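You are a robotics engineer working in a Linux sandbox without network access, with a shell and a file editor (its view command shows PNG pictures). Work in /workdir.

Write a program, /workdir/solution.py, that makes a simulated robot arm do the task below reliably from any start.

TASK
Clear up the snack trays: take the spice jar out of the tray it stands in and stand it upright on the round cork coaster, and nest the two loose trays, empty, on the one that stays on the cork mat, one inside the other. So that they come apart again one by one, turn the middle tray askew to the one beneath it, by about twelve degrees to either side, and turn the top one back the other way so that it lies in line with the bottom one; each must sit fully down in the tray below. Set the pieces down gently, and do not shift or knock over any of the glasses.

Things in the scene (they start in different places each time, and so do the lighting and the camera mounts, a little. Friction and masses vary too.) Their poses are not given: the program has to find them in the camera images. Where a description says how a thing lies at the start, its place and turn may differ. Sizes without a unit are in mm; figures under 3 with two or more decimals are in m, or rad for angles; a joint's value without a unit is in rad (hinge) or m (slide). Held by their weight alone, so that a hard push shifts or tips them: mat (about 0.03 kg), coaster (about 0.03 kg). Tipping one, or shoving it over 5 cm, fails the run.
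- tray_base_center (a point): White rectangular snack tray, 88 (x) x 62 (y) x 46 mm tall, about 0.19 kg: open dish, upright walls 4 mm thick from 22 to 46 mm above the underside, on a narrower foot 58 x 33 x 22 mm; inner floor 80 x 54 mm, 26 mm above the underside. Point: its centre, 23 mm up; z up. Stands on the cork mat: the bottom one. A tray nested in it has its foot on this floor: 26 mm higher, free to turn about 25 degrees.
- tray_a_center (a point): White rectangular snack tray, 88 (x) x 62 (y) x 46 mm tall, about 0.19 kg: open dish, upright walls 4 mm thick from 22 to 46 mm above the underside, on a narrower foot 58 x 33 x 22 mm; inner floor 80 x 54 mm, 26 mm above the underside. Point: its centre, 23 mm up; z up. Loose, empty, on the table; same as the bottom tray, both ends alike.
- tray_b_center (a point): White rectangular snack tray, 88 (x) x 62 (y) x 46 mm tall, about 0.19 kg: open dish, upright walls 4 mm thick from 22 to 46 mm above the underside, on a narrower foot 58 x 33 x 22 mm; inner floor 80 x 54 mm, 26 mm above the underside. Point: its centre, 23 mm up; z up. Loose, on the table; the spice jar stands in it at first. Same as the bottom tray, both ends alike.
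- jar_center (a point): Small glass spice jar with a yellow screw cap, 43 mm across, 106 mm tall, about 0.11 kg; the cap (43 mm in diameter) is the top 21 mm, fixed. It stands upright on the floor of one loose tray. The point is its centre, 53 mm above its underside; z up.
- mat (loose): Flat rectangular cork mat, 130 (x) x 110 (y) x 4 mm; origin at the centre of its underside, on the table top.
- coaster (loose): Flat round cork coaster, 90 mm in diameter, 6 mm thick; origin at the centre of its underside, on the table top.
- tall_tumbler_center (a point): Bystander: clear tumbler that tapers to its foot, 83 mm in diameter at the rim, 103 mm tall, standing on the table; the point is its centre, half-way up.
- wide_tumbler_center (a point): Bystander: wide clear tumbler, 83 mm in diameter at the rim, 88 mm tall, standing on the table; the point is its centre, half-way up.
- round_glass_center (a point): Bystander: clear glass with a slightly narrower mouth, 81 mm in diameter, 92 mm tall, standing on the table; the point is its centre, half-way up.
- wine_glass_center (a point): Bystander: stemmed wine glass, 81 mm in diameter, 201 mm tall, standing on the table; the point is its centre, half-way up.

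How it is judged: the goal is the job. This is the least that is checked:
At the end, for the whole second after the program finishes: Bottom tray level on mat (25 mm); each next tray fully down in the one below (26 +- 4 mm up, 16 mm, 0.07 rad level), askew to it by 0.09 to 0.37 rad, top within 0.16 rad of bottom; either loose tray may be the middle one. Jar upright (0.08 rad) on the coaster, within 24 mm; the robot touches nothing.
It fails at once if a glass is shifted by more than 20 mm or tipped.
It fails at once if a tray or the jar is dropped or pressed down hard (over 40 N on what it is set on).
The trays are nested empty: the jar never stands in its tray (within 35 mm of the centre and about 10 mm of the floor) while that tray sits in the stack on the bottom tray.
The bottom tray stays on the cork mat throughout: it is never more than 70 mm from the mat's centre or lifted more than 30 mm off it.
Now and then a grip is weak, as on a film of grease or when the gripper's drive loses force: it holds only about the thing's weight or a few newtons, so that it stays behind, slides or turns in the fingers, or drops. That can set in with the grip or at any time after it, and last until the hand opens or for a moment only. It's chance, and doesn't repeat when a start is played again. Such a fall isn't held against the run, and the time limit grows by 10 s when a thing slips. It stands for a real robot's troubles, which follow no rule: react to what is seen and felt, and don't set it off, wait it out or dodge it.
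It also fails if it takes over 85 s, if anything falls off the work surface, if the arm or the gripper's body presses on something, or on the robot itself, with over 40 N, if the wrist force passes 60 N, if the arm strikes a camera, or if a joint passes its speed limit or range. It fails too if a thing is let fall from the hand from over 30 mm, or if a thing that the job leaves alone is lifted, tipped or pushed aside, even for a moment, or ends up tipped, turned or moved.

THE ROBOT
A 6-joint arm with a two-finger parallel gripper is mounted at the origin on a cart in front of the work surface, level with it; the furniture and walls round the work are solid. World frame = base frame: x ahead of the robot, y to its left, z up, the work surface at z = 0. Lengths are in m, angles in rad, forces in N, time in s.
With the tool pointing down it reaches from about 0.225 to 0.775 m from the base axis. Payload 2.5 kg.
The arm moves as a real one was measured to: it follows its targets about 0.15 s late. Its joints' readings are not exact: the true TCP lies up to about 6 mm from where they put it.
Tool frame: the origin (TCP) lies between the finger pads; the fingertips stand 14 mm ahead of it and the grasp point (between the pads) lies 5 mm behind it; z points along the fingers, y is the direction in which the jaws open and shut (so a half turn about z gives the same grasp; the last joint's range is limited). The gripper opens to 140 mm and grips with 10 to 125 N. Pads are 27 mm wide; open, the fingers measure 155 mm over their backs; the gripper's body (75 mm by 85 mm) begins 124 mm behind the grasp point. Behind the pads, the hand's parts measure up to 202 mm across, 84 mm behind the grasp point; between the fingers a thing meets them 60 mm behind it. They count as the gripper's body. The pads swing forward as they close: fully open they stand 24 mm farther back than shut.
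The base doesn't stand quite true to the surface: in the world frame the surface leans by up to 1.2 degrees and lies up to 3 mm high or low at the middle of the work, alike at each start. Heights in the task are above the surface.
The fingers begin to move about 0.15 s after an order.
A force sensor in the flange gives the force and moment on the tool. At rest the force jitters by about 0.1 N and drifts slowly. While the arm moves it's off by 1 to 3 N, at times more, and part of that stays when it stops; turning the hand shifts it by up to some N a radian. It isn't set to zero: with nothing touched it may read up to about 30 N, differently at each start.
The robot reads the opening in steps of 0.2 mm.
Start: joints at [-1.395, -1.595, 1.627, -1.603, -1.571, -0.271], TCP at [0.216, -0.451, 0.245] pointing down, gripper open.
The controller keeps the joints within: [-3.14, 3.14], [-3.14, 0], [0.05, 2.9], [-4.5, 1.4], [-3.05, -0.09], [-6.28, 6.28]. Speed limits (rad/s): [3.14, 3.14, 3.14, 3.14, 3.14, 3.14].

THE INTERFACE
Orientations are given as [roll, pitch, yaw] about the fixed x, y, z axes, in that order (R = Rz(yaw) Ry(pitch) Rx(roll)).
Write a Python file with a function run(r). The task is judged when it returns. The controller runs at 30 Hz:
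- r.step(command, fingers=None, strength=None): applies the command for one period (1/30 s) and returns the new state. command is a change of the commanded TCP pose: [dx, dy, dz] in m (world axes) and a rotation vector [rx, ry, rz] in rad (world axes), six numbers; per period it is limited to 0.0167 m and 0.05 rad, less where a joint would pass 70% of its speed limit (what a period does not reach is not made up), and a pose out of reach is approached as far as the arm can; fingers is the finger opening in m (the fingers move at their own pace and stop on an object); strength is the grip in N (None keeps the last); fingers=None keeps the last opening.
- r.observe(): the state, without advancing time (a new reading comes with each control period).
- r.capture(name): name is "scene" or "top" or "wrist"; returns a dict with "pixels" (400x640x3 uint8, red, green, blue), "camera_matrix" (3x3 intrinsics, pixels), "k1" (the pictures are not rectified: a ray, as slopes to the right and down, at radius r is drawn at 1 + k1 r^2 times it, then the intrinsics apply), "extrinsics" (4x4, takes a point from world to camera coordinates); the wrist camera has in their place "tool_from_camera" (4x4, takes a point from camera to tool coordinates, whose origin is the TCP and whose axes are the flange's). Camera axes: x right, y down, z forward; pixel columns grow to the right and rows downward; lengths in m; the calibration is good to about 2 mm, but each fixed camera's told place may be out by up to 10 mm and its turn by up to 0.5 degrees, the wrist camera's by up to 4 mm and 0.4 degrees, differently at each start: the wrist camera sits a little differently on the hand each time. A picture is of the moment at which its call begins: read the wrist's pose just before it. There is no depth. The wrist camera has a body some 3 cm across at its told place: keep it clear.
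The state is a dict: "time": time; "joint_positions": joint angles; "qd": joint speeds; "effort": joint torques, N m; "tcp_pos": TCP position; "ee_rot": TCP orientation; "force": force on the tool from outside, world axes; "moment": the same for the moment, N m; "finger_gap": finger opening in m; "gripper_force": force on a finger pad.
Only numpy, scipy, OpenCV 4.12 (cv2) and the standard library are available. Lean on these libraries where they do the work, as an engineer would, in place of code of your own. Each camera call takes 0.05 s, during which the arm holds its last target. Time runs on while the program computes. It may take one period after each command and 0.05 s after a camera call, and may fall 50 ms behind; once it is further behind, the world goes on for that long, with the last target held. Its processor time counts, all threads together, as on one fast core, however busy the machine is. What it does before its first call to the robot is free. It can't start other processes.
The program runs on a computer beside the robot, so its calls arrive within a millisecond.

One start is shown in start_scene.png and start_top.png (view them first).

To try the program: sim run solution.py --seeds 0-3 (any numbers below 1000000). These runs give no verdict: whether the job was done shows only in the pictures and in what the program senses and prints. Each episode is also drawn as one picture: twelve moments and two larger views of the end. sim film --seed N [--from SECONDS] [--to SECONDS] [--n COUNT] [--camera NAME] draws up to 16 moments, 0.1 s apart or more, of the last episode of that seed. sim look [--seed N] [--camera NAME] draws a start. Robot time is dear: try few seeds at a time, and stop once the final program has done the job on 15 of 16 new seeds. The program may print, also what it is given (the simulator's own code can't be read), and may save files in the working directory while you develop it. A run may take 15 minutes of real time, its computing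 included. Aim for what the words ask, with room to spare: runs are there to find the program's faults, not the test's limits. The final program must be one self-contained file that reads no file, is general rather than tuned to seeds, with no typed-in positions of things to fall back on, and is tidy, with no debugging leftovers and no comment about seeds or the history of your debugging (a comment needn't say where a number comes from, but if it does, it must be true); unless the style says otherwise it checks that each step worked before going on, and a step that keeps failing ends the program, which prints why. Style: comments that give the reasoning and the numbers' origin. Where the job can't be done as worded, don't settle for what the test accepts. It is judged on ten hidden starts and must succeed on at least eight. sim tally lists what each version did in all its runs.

```bash
cd /workdir; ls -la; sim --help; nproc; python3 -c "import sys; print(sys.version)"
```

View /workdir/start_scene.png

View /workdir/start_top.png

```text
total 736
drwxr-xr-x  3 agent agent   4096 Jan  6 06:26 .
drwxr-xr-x 23 root  root    4096 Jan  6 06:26 ..
drwxr-xr-x  2 agent agent   4096 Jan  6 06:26 pics
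-rw-r--r--  1 agent agent 310120 Jan  1  1970 start_scene.png
-rw-r--r--  1 agent agent 428772 Jan  1  1970 start_top.png
usage: sim [-h] {run,look,film,tally} ...

positional arguments:
  {run,look,film,tally}

options:
  -h, --help            show this help message and exit
4
3.13.15 (main, Aug  5 2026, 12:25:43) [GCC 15.3.0]
```

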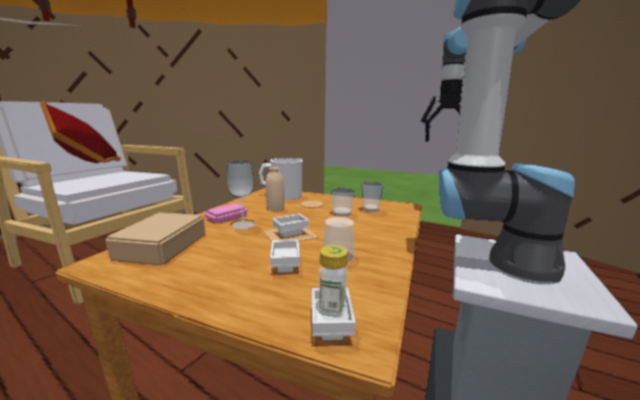

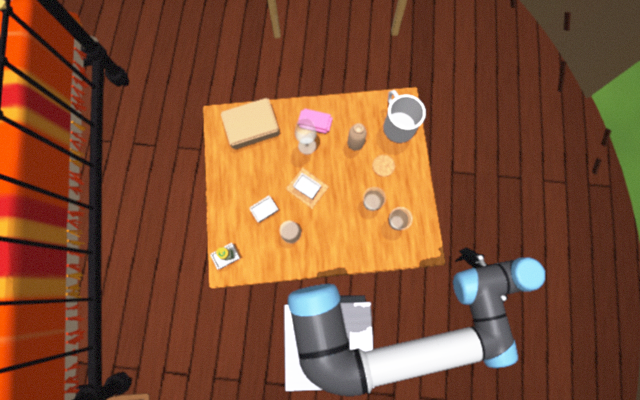

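```bash
cd /workdir; for c in run look film tally; do sim $c --help; done; ls pics; python3 -c "import cv2, scipy, numpy; print(cv2.__version__, scipy.__version__, numpy.__version__)"; python3 -c "import matplotlib" 
```

```text
usage: sim run [-h] [--seeds SEEDS] [--film] program

positional arguments:
  program

options:
  -h, --help     show this help message and exit
  --seeds SEEDS
  --film
usage: sim look [-h] [--seed SEED] [--camera CAMERA]

options:
  -h, --help       show this help message and exit
  --seed SEED
  --camera CAMERA
usage: sim film [-h] [--seed SEED] [--from START] [--to STOP] [--n N]
                [--camera CAMERA]

options:
  -h, --help       show this help message and exit
  --seed SEED
  --from START
  --to STOP
  --n N
  --camera CAMERA
usage: sim tally [-h] [program]

positional arguments:
  program

options:
  -h, --help  show this help message and exit
4.12.0 1.16.1 2.3.5
Traceback (most recent call last):
  File "<string>", line 1, in <module>
    import matplotlib
ModuleNotFoundError: No module named 'matplotlib'
```

```bash
cd /workdir; for s in 1 2 3; do sim look --seed $s --camera top; done; sim look --seed 1 --camera wrist; sim look --seed 1; ls -R . | head -30
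```

```text
picture: /workdir/pics/look_1.png
picture: /workdir/pics/look_2.png
picture: /workdir/pics/look_3.png
picture: /workdir/pics/look_4.png
picture: /workdir/pics/look_5.png
.:
pics
start_scene.png
start_top.png

./pics:
look_1.png
look_2.png
look_3.png
look_4.png
look_5.png
```

View /workdir/pics/look_1.png

View /workdir/pics/look_2.png

View /workdir/pics/look_3.png

View /workdir/pics/look_4.png

View /workdir/pics/look_5.png

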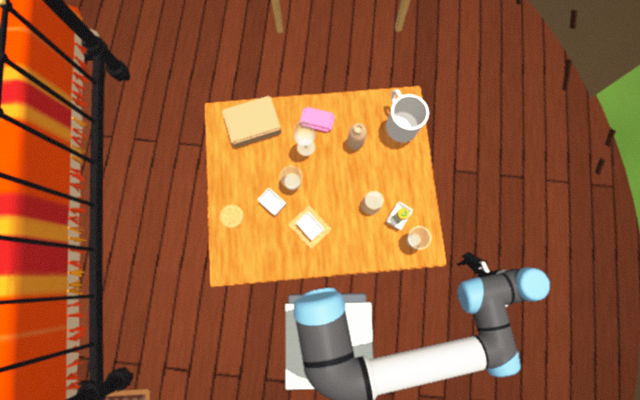

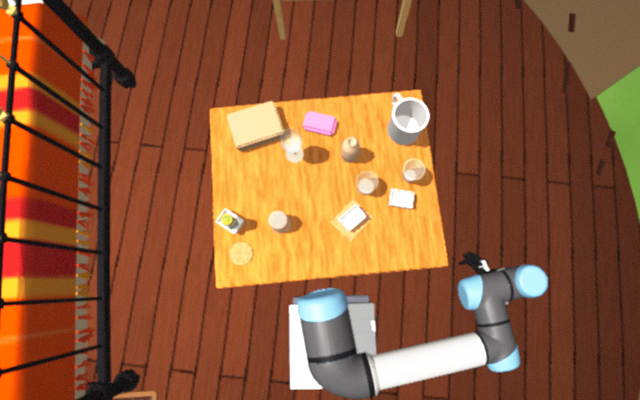

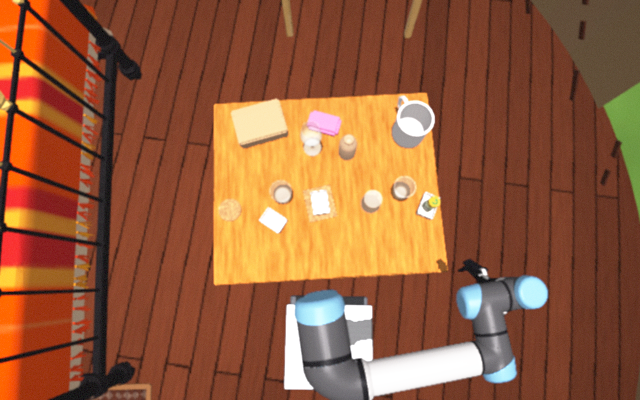

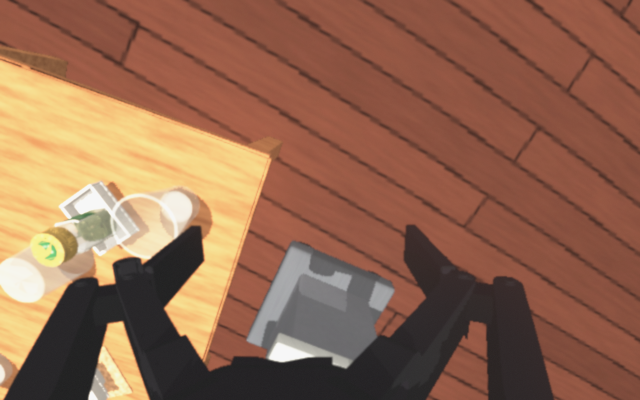

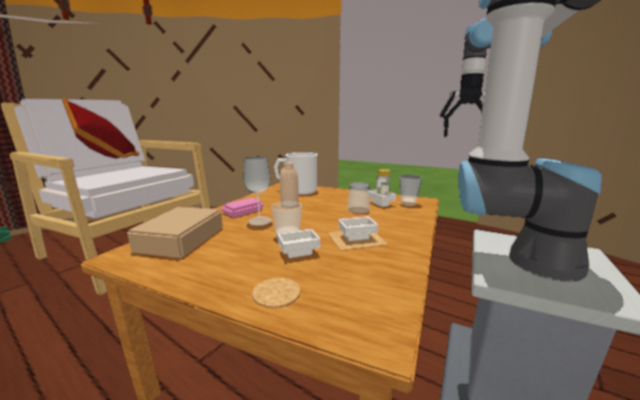

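```bash
cd /workdir; mkdir -p d; cat > probe.py <<'E'
import numpy as np, pickle, time, os
from scipy.spatial.transform import Rotation as Rot
def run(r):
    np.set_printoptions(precision=4,suppress=True)
    s=r.observe(); print(s)
    out=[]
    def cap(n):
        s=r.observe(); c=r.capture(n); c['state']=s; c['name']=n; out.append(c); return c
    for n in ('top','scene','wrist'):
        c=cap(n); print(n,{k:v for k,v in c.items() if k not in('pixels','state')})
    P=np.array(s['tcp_pos']); R=Rot.from_euler('xyz',s['ee_rot'])
    log=[]
    def go(p,yaw,fingers=None):
        nonlocal P,R
        Rt=Rot.from_euler('xyz',[np.pi,0,yaw]); d=np.array(p)-P; w=(Rt*R.inv()).as_rotvec()
        n=int(max(np.linalg.norm(d)/0.012,np.linalg.norm(w)/0.035)*1.5)+2
        u=np.linspace(0,1,n+1); u=np.diff(u*u*(3-2*u))
        for k in u:
            st=r.step(list(d*k)+list(w*k),fingers); P=P+d*k; log.append((P.copy(),st))
        R=Rt
        for i in range(14): log.append((P.copy(),r.step([0]*6)))
        st=r.observe(); print(st['time'],p,yaw,st['tcp_pos'],st['ee_rot'],st['joint_positions'],st['force'])
    y0=s['ee_rot'][2]
    go([0.25,-0.42,0.33],y0)
    for p in ([0.42,-0.25,0.33],[0.42,0,0.33],[0.42,0.25,0.33]):
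        go(p,y0); cap('wrist')
    go([0.42,0.25,0.33],y0,0.06); 
    for i in range(20): log.append((P.copy(),r.step([0]*6)))
    cap('wrist');cap('top');cap('scene')
    pickle.dump((out,log),open('d/probe_%d.pkl'%len(os.listdir('d')),'wb'))
E
sim run probe.py --seeds 1; ls d
```

```text
seed 1: ran (8.55 s)
  peaks (forces smoothed over 0.04 s; joint_speed as a share of its limit): {'wrist_N': 1.84, 'joint_speed': 0.25}
  printed:
    {'time': 0.0, 'joint_positions': array([-1.3953, -1.5945,  1.6272, -1.6035, -1.5708, -0.2713]), 'qd': array([-0.0002,  0.0003, -0.002 ,  0.0002,  0.0023,  0.002 ]), 'effort': array([  0.3242, -23.5891, -23.6159,  -2.5905,   0.0025,   0.013 ]), 'tcp_pos': array([ 0.216 , -0.4509,  0.2452]), 'ee_rot': array([ 3.1416, -0.    , -1.124 ]), 'force': array([ 0.6394, -5.2092, -2.2161]), 'moment': array([0.0135, 0.0049, 0.0001]), 'gripper_force': 0.0, 'finger_gap': 0.14007}
    top {'camera_matrix': array([[399.7448,   0.    , 325.0002],
           [  0.    , 399.7448, 196.9905],
           [  0.    ,   0.    ,   1.    ]]), 'k1': -0.03751378682704837, 'extrinsics': array([[-0.0189, -0.9996,  0.0194,  0.0269],
           [-0.9795,  0.0146, -0.201 ,  0.5328],
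           [ 0.2006, -0.0228, -0.9794,  1.4491],
           [ 0.    ,  0.    ,  0.    ,  1.    ]]), 'name': 'top'}
    scene {'camera_matrix': array([[286.345 ,   0.    , 318.3594],
           [  0.    , 286.345 , 200.2053],
           [  0.    ,   0.    ,   1.    ]]), 'k1': -0.04514757554319372, 'extrinsics': array([[-0.8833, -0.4687, -0.0007,  0.5233],
           [-0.127 ,  0.2407, -0.9623,  0.1354],
           [ 0.4512, -0.8499, -0.2722,  0.6262],
           [ 0.    ,  0.    ,  0.    ,  1.    ]]), 'name': 'scene'}
    wrist {'camera_matrix': array([[307.0311,   0.    , 320.3974],
           [  0.    , 307.0311, 198.105 ],
           [  0.    ,   0.    ,   1.    ]]), 'k1': -0.044850463402137136, 'tool_from_camera': array([[ 0.0006, -0.9719, -0.2356,  0.0782],
           [ 1.    ,  0.0004,  0.001 ,  0.009 ],
           [-0.0009, -0.2356,  0.9719, -0.2104],
           [ 0.    ,  0.    ,  0.    ,  1.    ]]), 'name': 'wrist'}
    1.0833 [0.25, -0.42, 0.33] -1.1240040000009703 [ 0.25   -0.42    0.3299] [ 3.1416 -0.0001 -1.124 ] [-1.3116 -1.6067  1.4218 -1.386  -1.5708 -0.1877] [ 0.4822 -4.6106 -2.1839]
    2.6167 [0.42, -0.25, 0.33] -1.1240040000009703 [ 0.42 -0.25  0.33] [ 3.1416  0.     -1.124 ] [-0.8147 -1.6067  1.4217 -1.3857 -1.5708  0.3093] [ 0.5306 -4.6102 -2.2458]
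    4.2333 [0.42, 0, 0.33] -1.1240040000009703 [ 0.42 -0.    0.33] [-3.1416 -0.     -1.124 ] [-0.3248 -1.7736  1.5665 -1.3638 -1.5708  0.7992] [ 0.7499 -5.2426 -2.173 ]
    5.85 [0.42, 0.25, 0.33] -1.1240040000009703 [0.42 0.25 0.33] [ 3.1416 -0.     -1.124 ] [ 0.2591 -1.6068  1.4217 -1.3857 -1.5708  1.3831] [ 0.4797 -5.0736 -1.9972]
    6.4333 [0.42, 0.25, 0.33] -1.1240040000009703 [0.42 0.25 0.33] [ 3.1416 -0.     -1.124 ] [ 0.2592 -1.6067  1.4216 -1.3857 -1.5708  1.3832] [ 0.6044 -4.7714 -1.8733]
seed 1 drawn, picture: /workdir/pics/film_1_1.png
1 run
probe_0.pkl
```

```bash
cd /workdir; cat > v.py <<'E'
import pickle,cv2,numpy as np
out,log=pickle.load(open('d/probe_0.pkl','rb'))
w=[c['pixels'][...,::-1] for c in out if c['name']=='wrist'][1:]
cv2.imwrite('pics/a.png',np.vstack([np.hstack(w[:2]),np.hstack(w[2:4])]))
cv2.imwrite('pics/b.png',cv2.resize(out[0]['pixels'][70:300,190:460,::-1],None,fx=4,fy=4,interpolation=cv2.INTER_CUBIC))
for P,s in log[30:80:2]: print(round(s['time'],2),P.round(4),s['tcp_pos'].round(4),s['force'].round(2))
for P,s in log[-50::2]: print(round(s['time'],2),s['finger_gap'],s['gripper_force'])
E
python3 v.py
```

View /workdir/pics/a.png

View /workdir/pics/b.png

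View /workdir/pics/film_1_1.png

```text
1.18 [ 0.2542 -0.4158  0.33  ] [ 0.2502 -0.4198  0.33  ] [-0.07 -4.9  -2.11]
1.25 [ 0.2612 -0.4088  0.33  ] [ 0.2516 -0.4184  0.3299] [-0.04 -5.68 -1.9 ]
1.32 [ 0.2708 -0.3992  0.33  ] [ 0.2554 -0.4147  0.3299] [-0.31 -5.96 -1.09]
1.38 [ 0.2828 -0.3872  0.33  ] [ 0.2619 -0.4082  0.3299] [ 0.69 -5.32 -1.58]
1.45 [ 0.2965 -0.3735  0.33  ] [ 0.271  -0.3993  0.3299] [ 1.17 -5.01 -2.86]
1.52 [ 0.3114 -0.3586  0.33  ] [ 0.2824 -0.3882  0.3299] [ 0.17 -6.37 -1.83]
1.58 [ 0.327 -0.343  0.33 ] [ 0.2955 -0.3752  0.33  ] [-0.21 -4.37 -3.42]
1.65 [ 0.343 -0.327  0.33 ] [ 0.31  -0.361  0.33 ] [-0.49 -3.78 -2.67]
1.72 [ 0.3586 -0.3114  0.33  ] [ 0.3252 -0.3459  0.33  ] [-0.35 -5.64 -2.59]
1.78 [ 0.3735 -0.2965  0.33  ] [ 0.3407 -0.3304  0.33  ] [-0.39 -4.39 -1.58]
1.85 [ 0.3872 -0.2828  0.33  ] [ 0.3561 -0.3151  0.33  ] [ 1.52 -4.24  0.22]
1.92 [ 0.3992 -0.2708  0.33  ] [ 0.3707 -0.3004  0.33  ] [ 1.12 -4.76 -1.16]
1.98 [ 0.4088 -0.2612  0.33  ] [ 0.3842 -0.2868  0.33  ] [ 0.68 -4.65 -1.68]
2.05 [ 0.4158 -0.2542  0.33  ] [ 0.396  -0.2748  0.3301] [ 1.23 -4.22 -2.04]
2.12 [ 0.4195 -0.2505  0.33  ] [ 0.4056 -0.2649  0.3301] [ 1.1  -4.15 -2.57]
2.18 [ 0.42 -0.25  0.33] [ 0.4126 -0.2577  0.33  ] [ 1.92 -3.49 -2.87]
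2.25 [ 0.42 -0.25  0.33] [ 0.4167 -0.2534  0.33  ] [ 2.32 -3.84 -2.45]
2.32 [ 0.42 -0.25  0.33] [ 0.4186 -0.2514  0.33  ] [ 1.18 -4.18 -2.01]
2.38 [ 0.42 -0.25  0.33] [ 0.4194 -0.2506  0.33  ] [ 0.92 -4.53 -2.4 ]
2.45 [ 0.42 -0.25  0.33] [ 0.4198 -0.2502  0.33  ] [ 0.64 -4.58 -2.31]
2.52 [ 0.42 -0.25  0.33] [ 0.4199 -0.2501  0.33  ] [ 0.32 -4.72 -2.37]
2.58 [ 0.42 -0.25  0.33] [ 0.42 -0.25  0.33] [ 0.34 -4.5  -2.28]
2.7 [ 0.42   -0.2493  0.33  ] [ 0.42 -0.25  0.33] [ 0.33 -4.51 -2.39]
2.77 [ 0.42   -0.2442  0.33  ] [ 0.42   -0.2498  0.33  ] [ 0.26 -5.17 -2.28]
2.83 [ 0.42   -0.2345  0.33  ] [ 0.42   -0.2478  0.3299] [ 0.67 -5.67 -2.34]
5.42 0.14007 0.0
5.48 0.14007 0.0
5.55 0.14007 0.0
5.62 0.14007 0.0
5.68 0.14007 0.0
5.75 0.14007 0.0
5.82 0.14007 0.0
5.93 0.14007 0.0
6.0 0.14007 0.0
6.07 0.137655 0.0
6.13 0.12187700000000001 0.0
6.2 0.105133 0.0
6.27 0.08855 0.0
6.33 0.07180600000000001 0.0
6.4 0.060375000000000005 0.0
6.47 0.060053 0.0
6.53 0.060053 0.0
6.6 0.060053 0.0
6.67 0.060053 0.0
6.73 0.060053 0.0
6.8 0.060053 0.0
6.87 0.060053 0.0
6.93 0.060053 0.0
7.0 0.060053 0.0
7.07 0.060053 0.0
```

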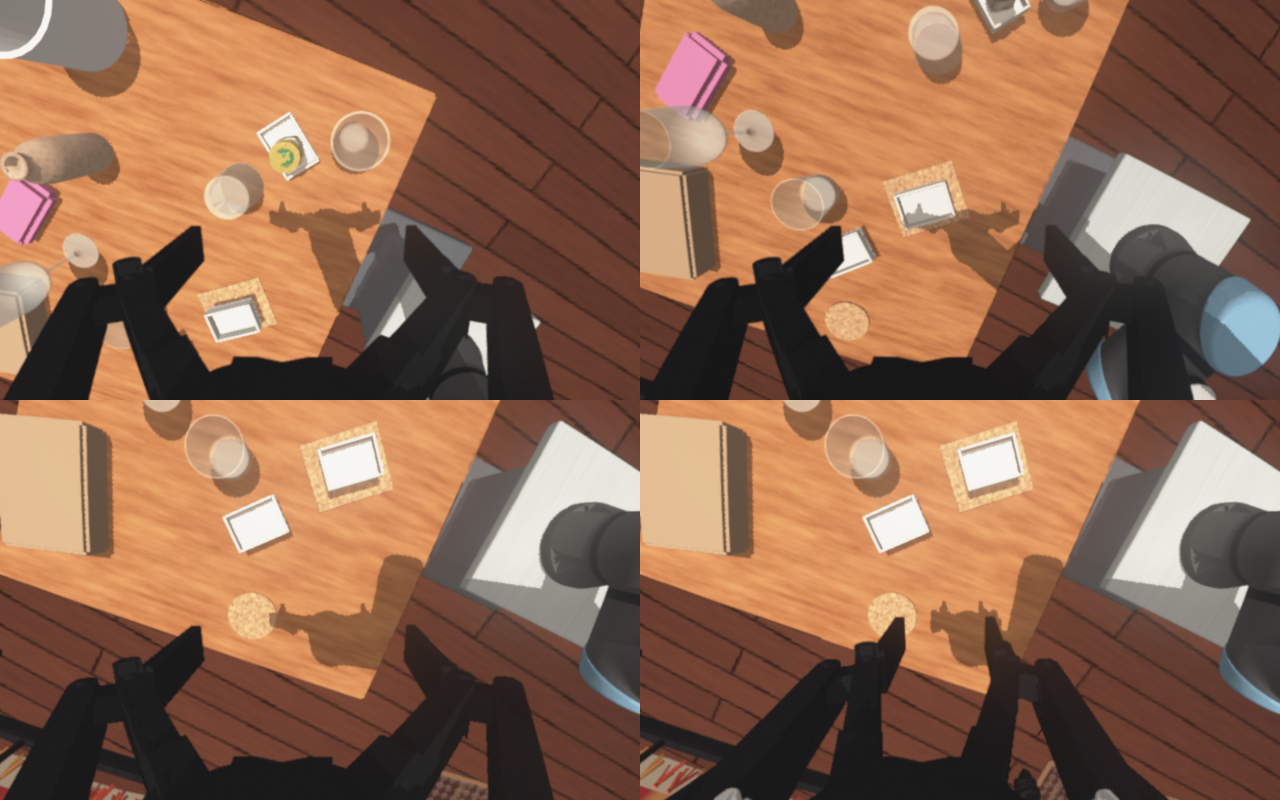

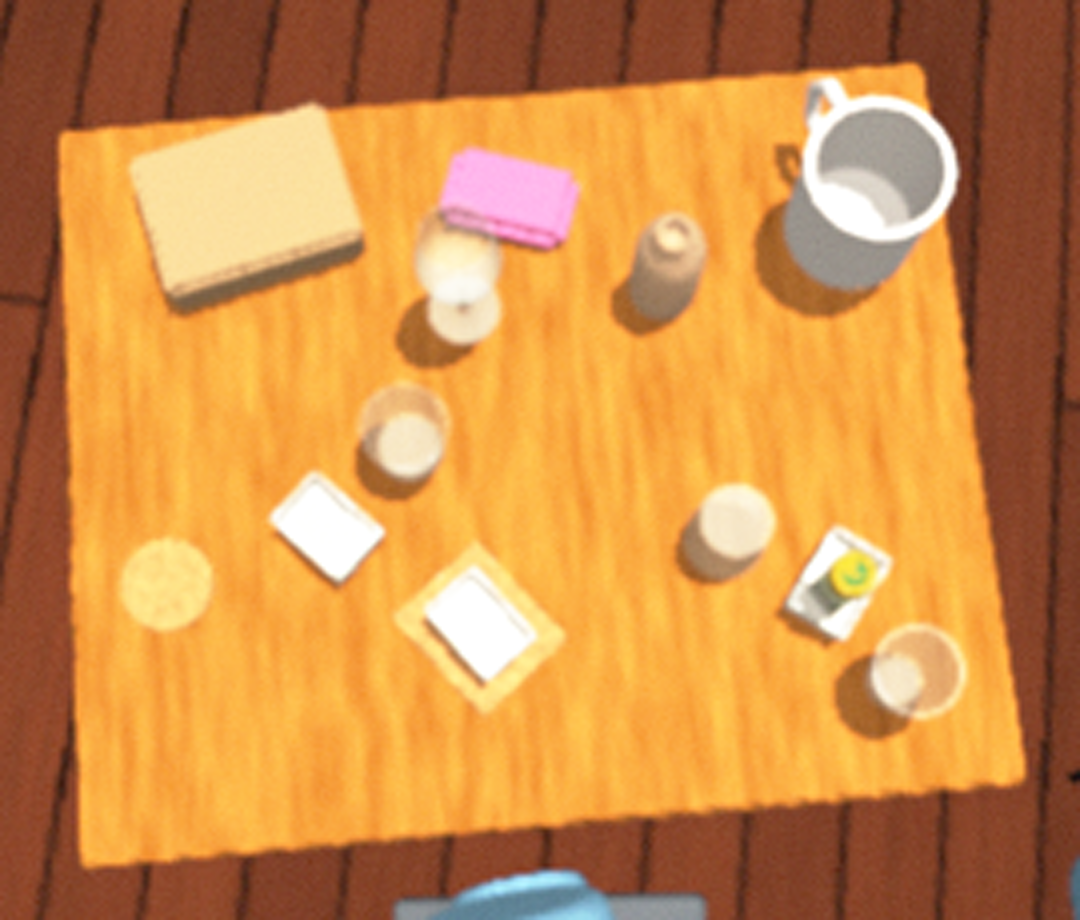

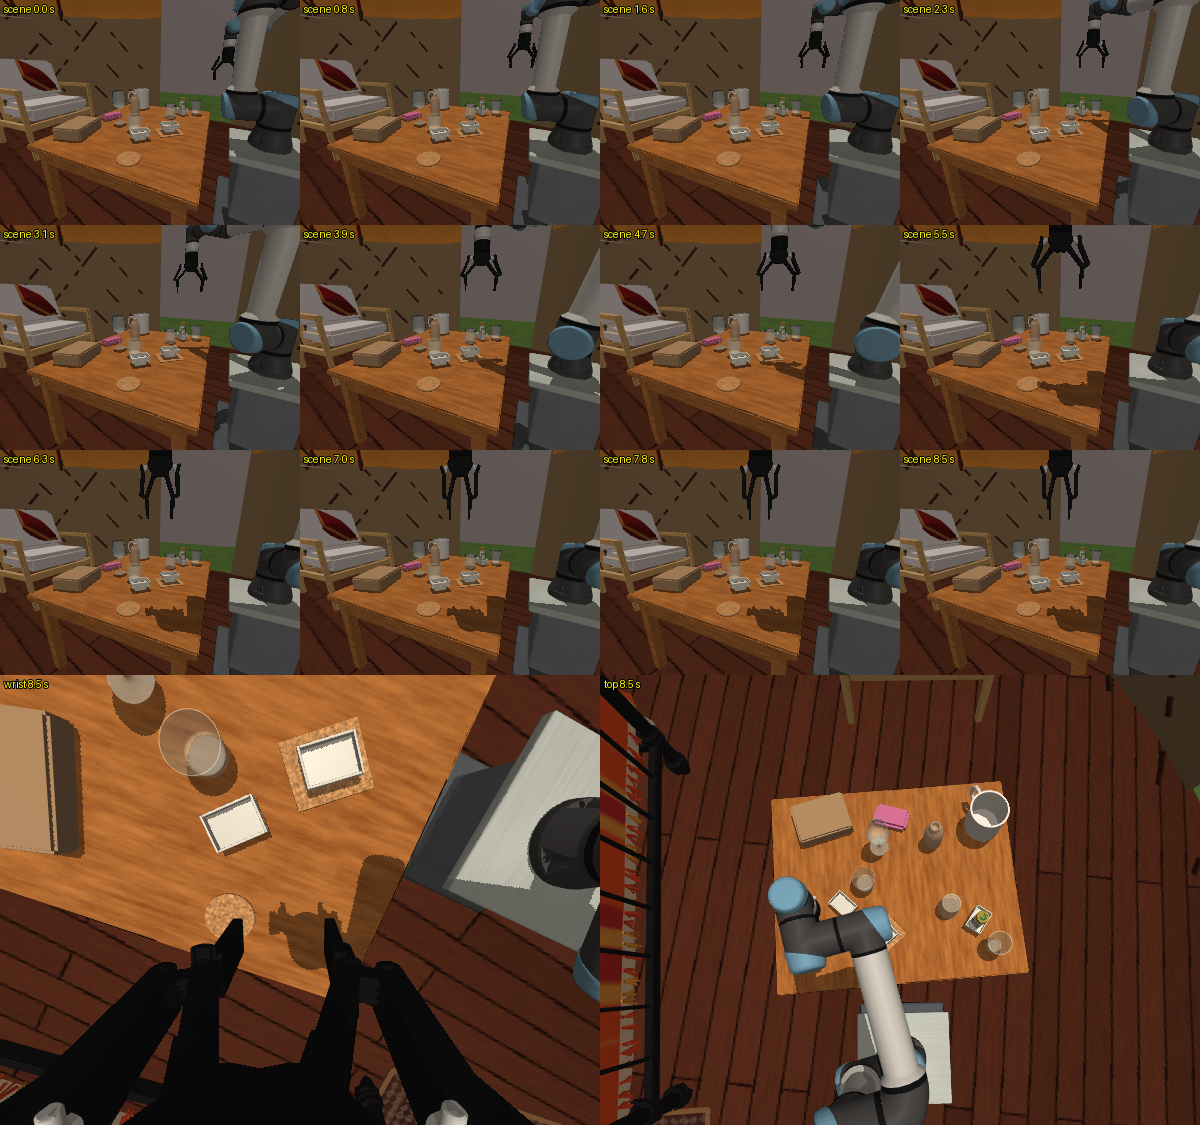

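```bash
cd /workdir; for s in $(seq 4 23); do sim look --seed $s --camera top; done > looks.txt; python3 - <<'E'
import cv2,numpy as np
f=[l.split()[-1] for l in open('looks.txt')]
im=[cv2.resize(cv2.imread(x)[80:296,195:455],None,fx=1.5,fy=1.5,interpolation=cv2.INTER_CUBIC) for x in f]
for i,m in enumerate(im): cv2.putText(m,str(i+4),(3,15),0,0.5,(255,255,255))
cv2.imwrite('pics/a.png',np.vstack([np.hstack(im[i:i+5]) for i in range(0,20,5)]))
E
```

View /workdir/pics/a.png

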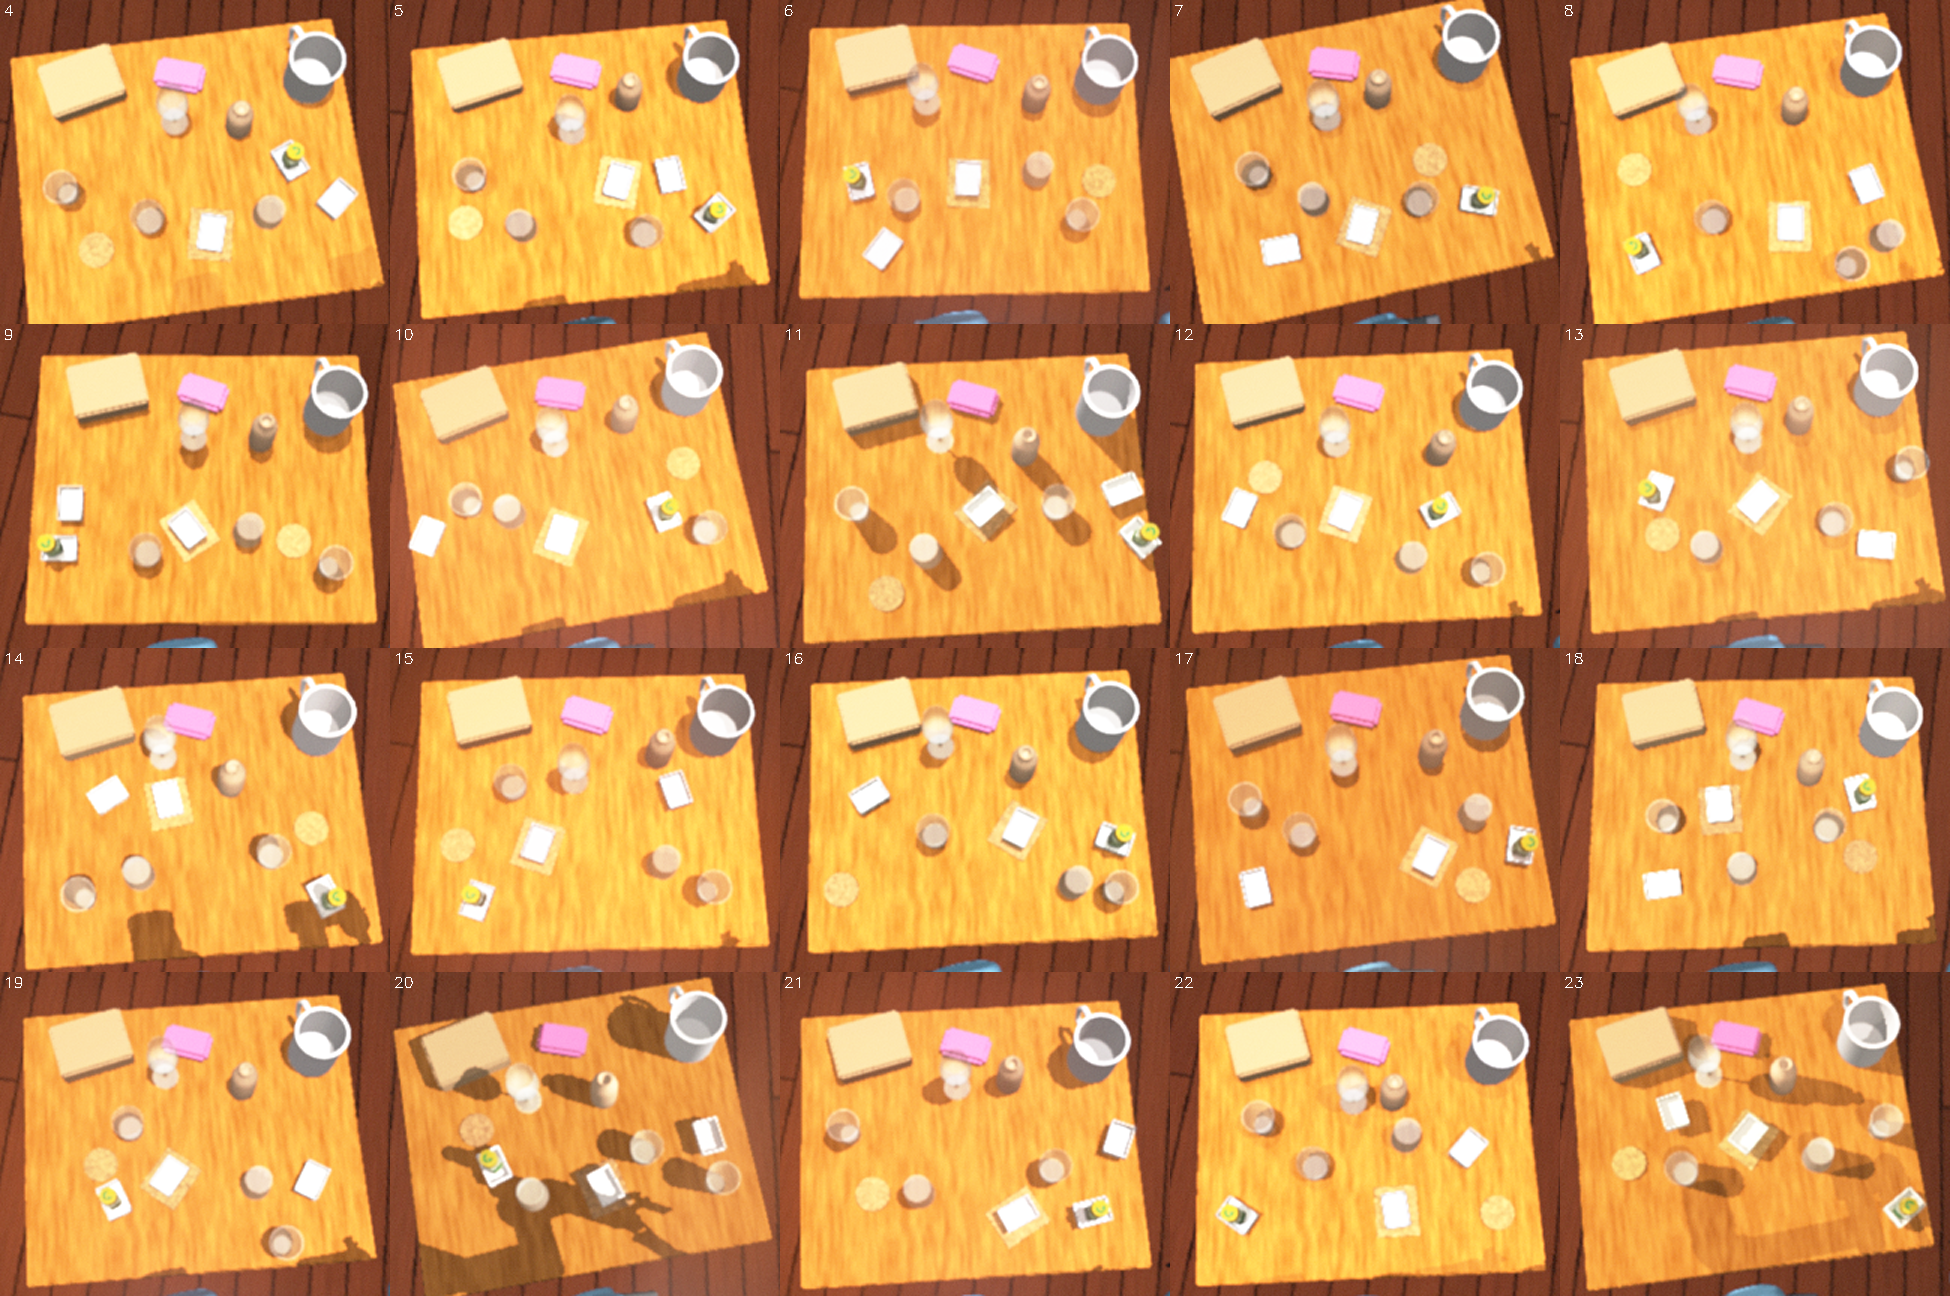

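```bash
cd /workdir; cat > probe.py <<'E'
import numpy as np, pickle, time, os
from scipy.spatial.transform import Rotation as Rot
def run(r):
    s=r.observe()
    out=[]
    def cap(n):
        s=r.observe(); c=r.capture(n); c['state']=s; c['name']=n; out.append(c); return c
    cap('top');cap('scene')
    P=np.array(s['tcp_pos']); R=Rot.from_euler('xyz',s['ee_rot'])
    def go(p,yaw,fingers=None):
        nonlocal P,R
        Rt=Rot.from_euler('xyz',[np.pi,0,yaw]); d=np.array(p)-P; w=(Rt*R.inv()).as_rotvec()
        n=int(max(np.linalg.norm(d)/0.015,np.linalg.norm(w)/0.04)*1.5)+2
        u=np.linspace(0,1,n+1); u=np.diff(u*u*(3-2*u))
        for k in u:
            st=r.step(list(d*k)+list(w*k),fingers); P=P+d*k
        R=Rt
        for i in range(7): r.step([0]*6)
    for p in ([0.36,-0.30,0.38],[0.54,-0.18,0.38],[0.38,-0.02,0.38],[0.54,0.12,0.38],[0.38,0.26,0.38],[0.52,0.38,0.38]):
        go(p,-np.pi/2); cap('wrist')
    pickle.dump(out,open('d/survey_%d.pkl'%int(out[0]['pixels'].sum()%100000),'wb'))
    print(int(out[0]['pixels'].sum()%100000), r.observe()['time'])
E
for s in 14 20 15 9 23 17; do sim run probe.py --seeds $s | grep -A1 printed | tail -1 | awk -v s=$s '{print "mv d/survey_"$1".pkl d/sv"s".pkl; echo",$2}' | sh; done; ls d
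cat > v.py <<'E'
import pickle,cv2,numpy as np,sys
rows=[]
for s in sys.argv[1:]:
    out=pickle.load(open(f'd/sv{s}.pkl','rb'))
    w=[c['pixels'][...,::-1] for c in out if c['name']=='wrist']
    rows+= [np.hstack(w[:3]),np.hstack(w[3:])]
cv2.imwrite('pics/a.png',np.vstack(rows))
E
python3 v.py 14 20
```

View /workdir/pics/a.png

```text
6.4333
6.4333
6.4333
6.4333
6.4333
6.4333
probe_0.pkl
sv14.pkl
sv15.pkl
sv17.pkl
sv20.pkl
sv23.pkl
sv9.pkl
```

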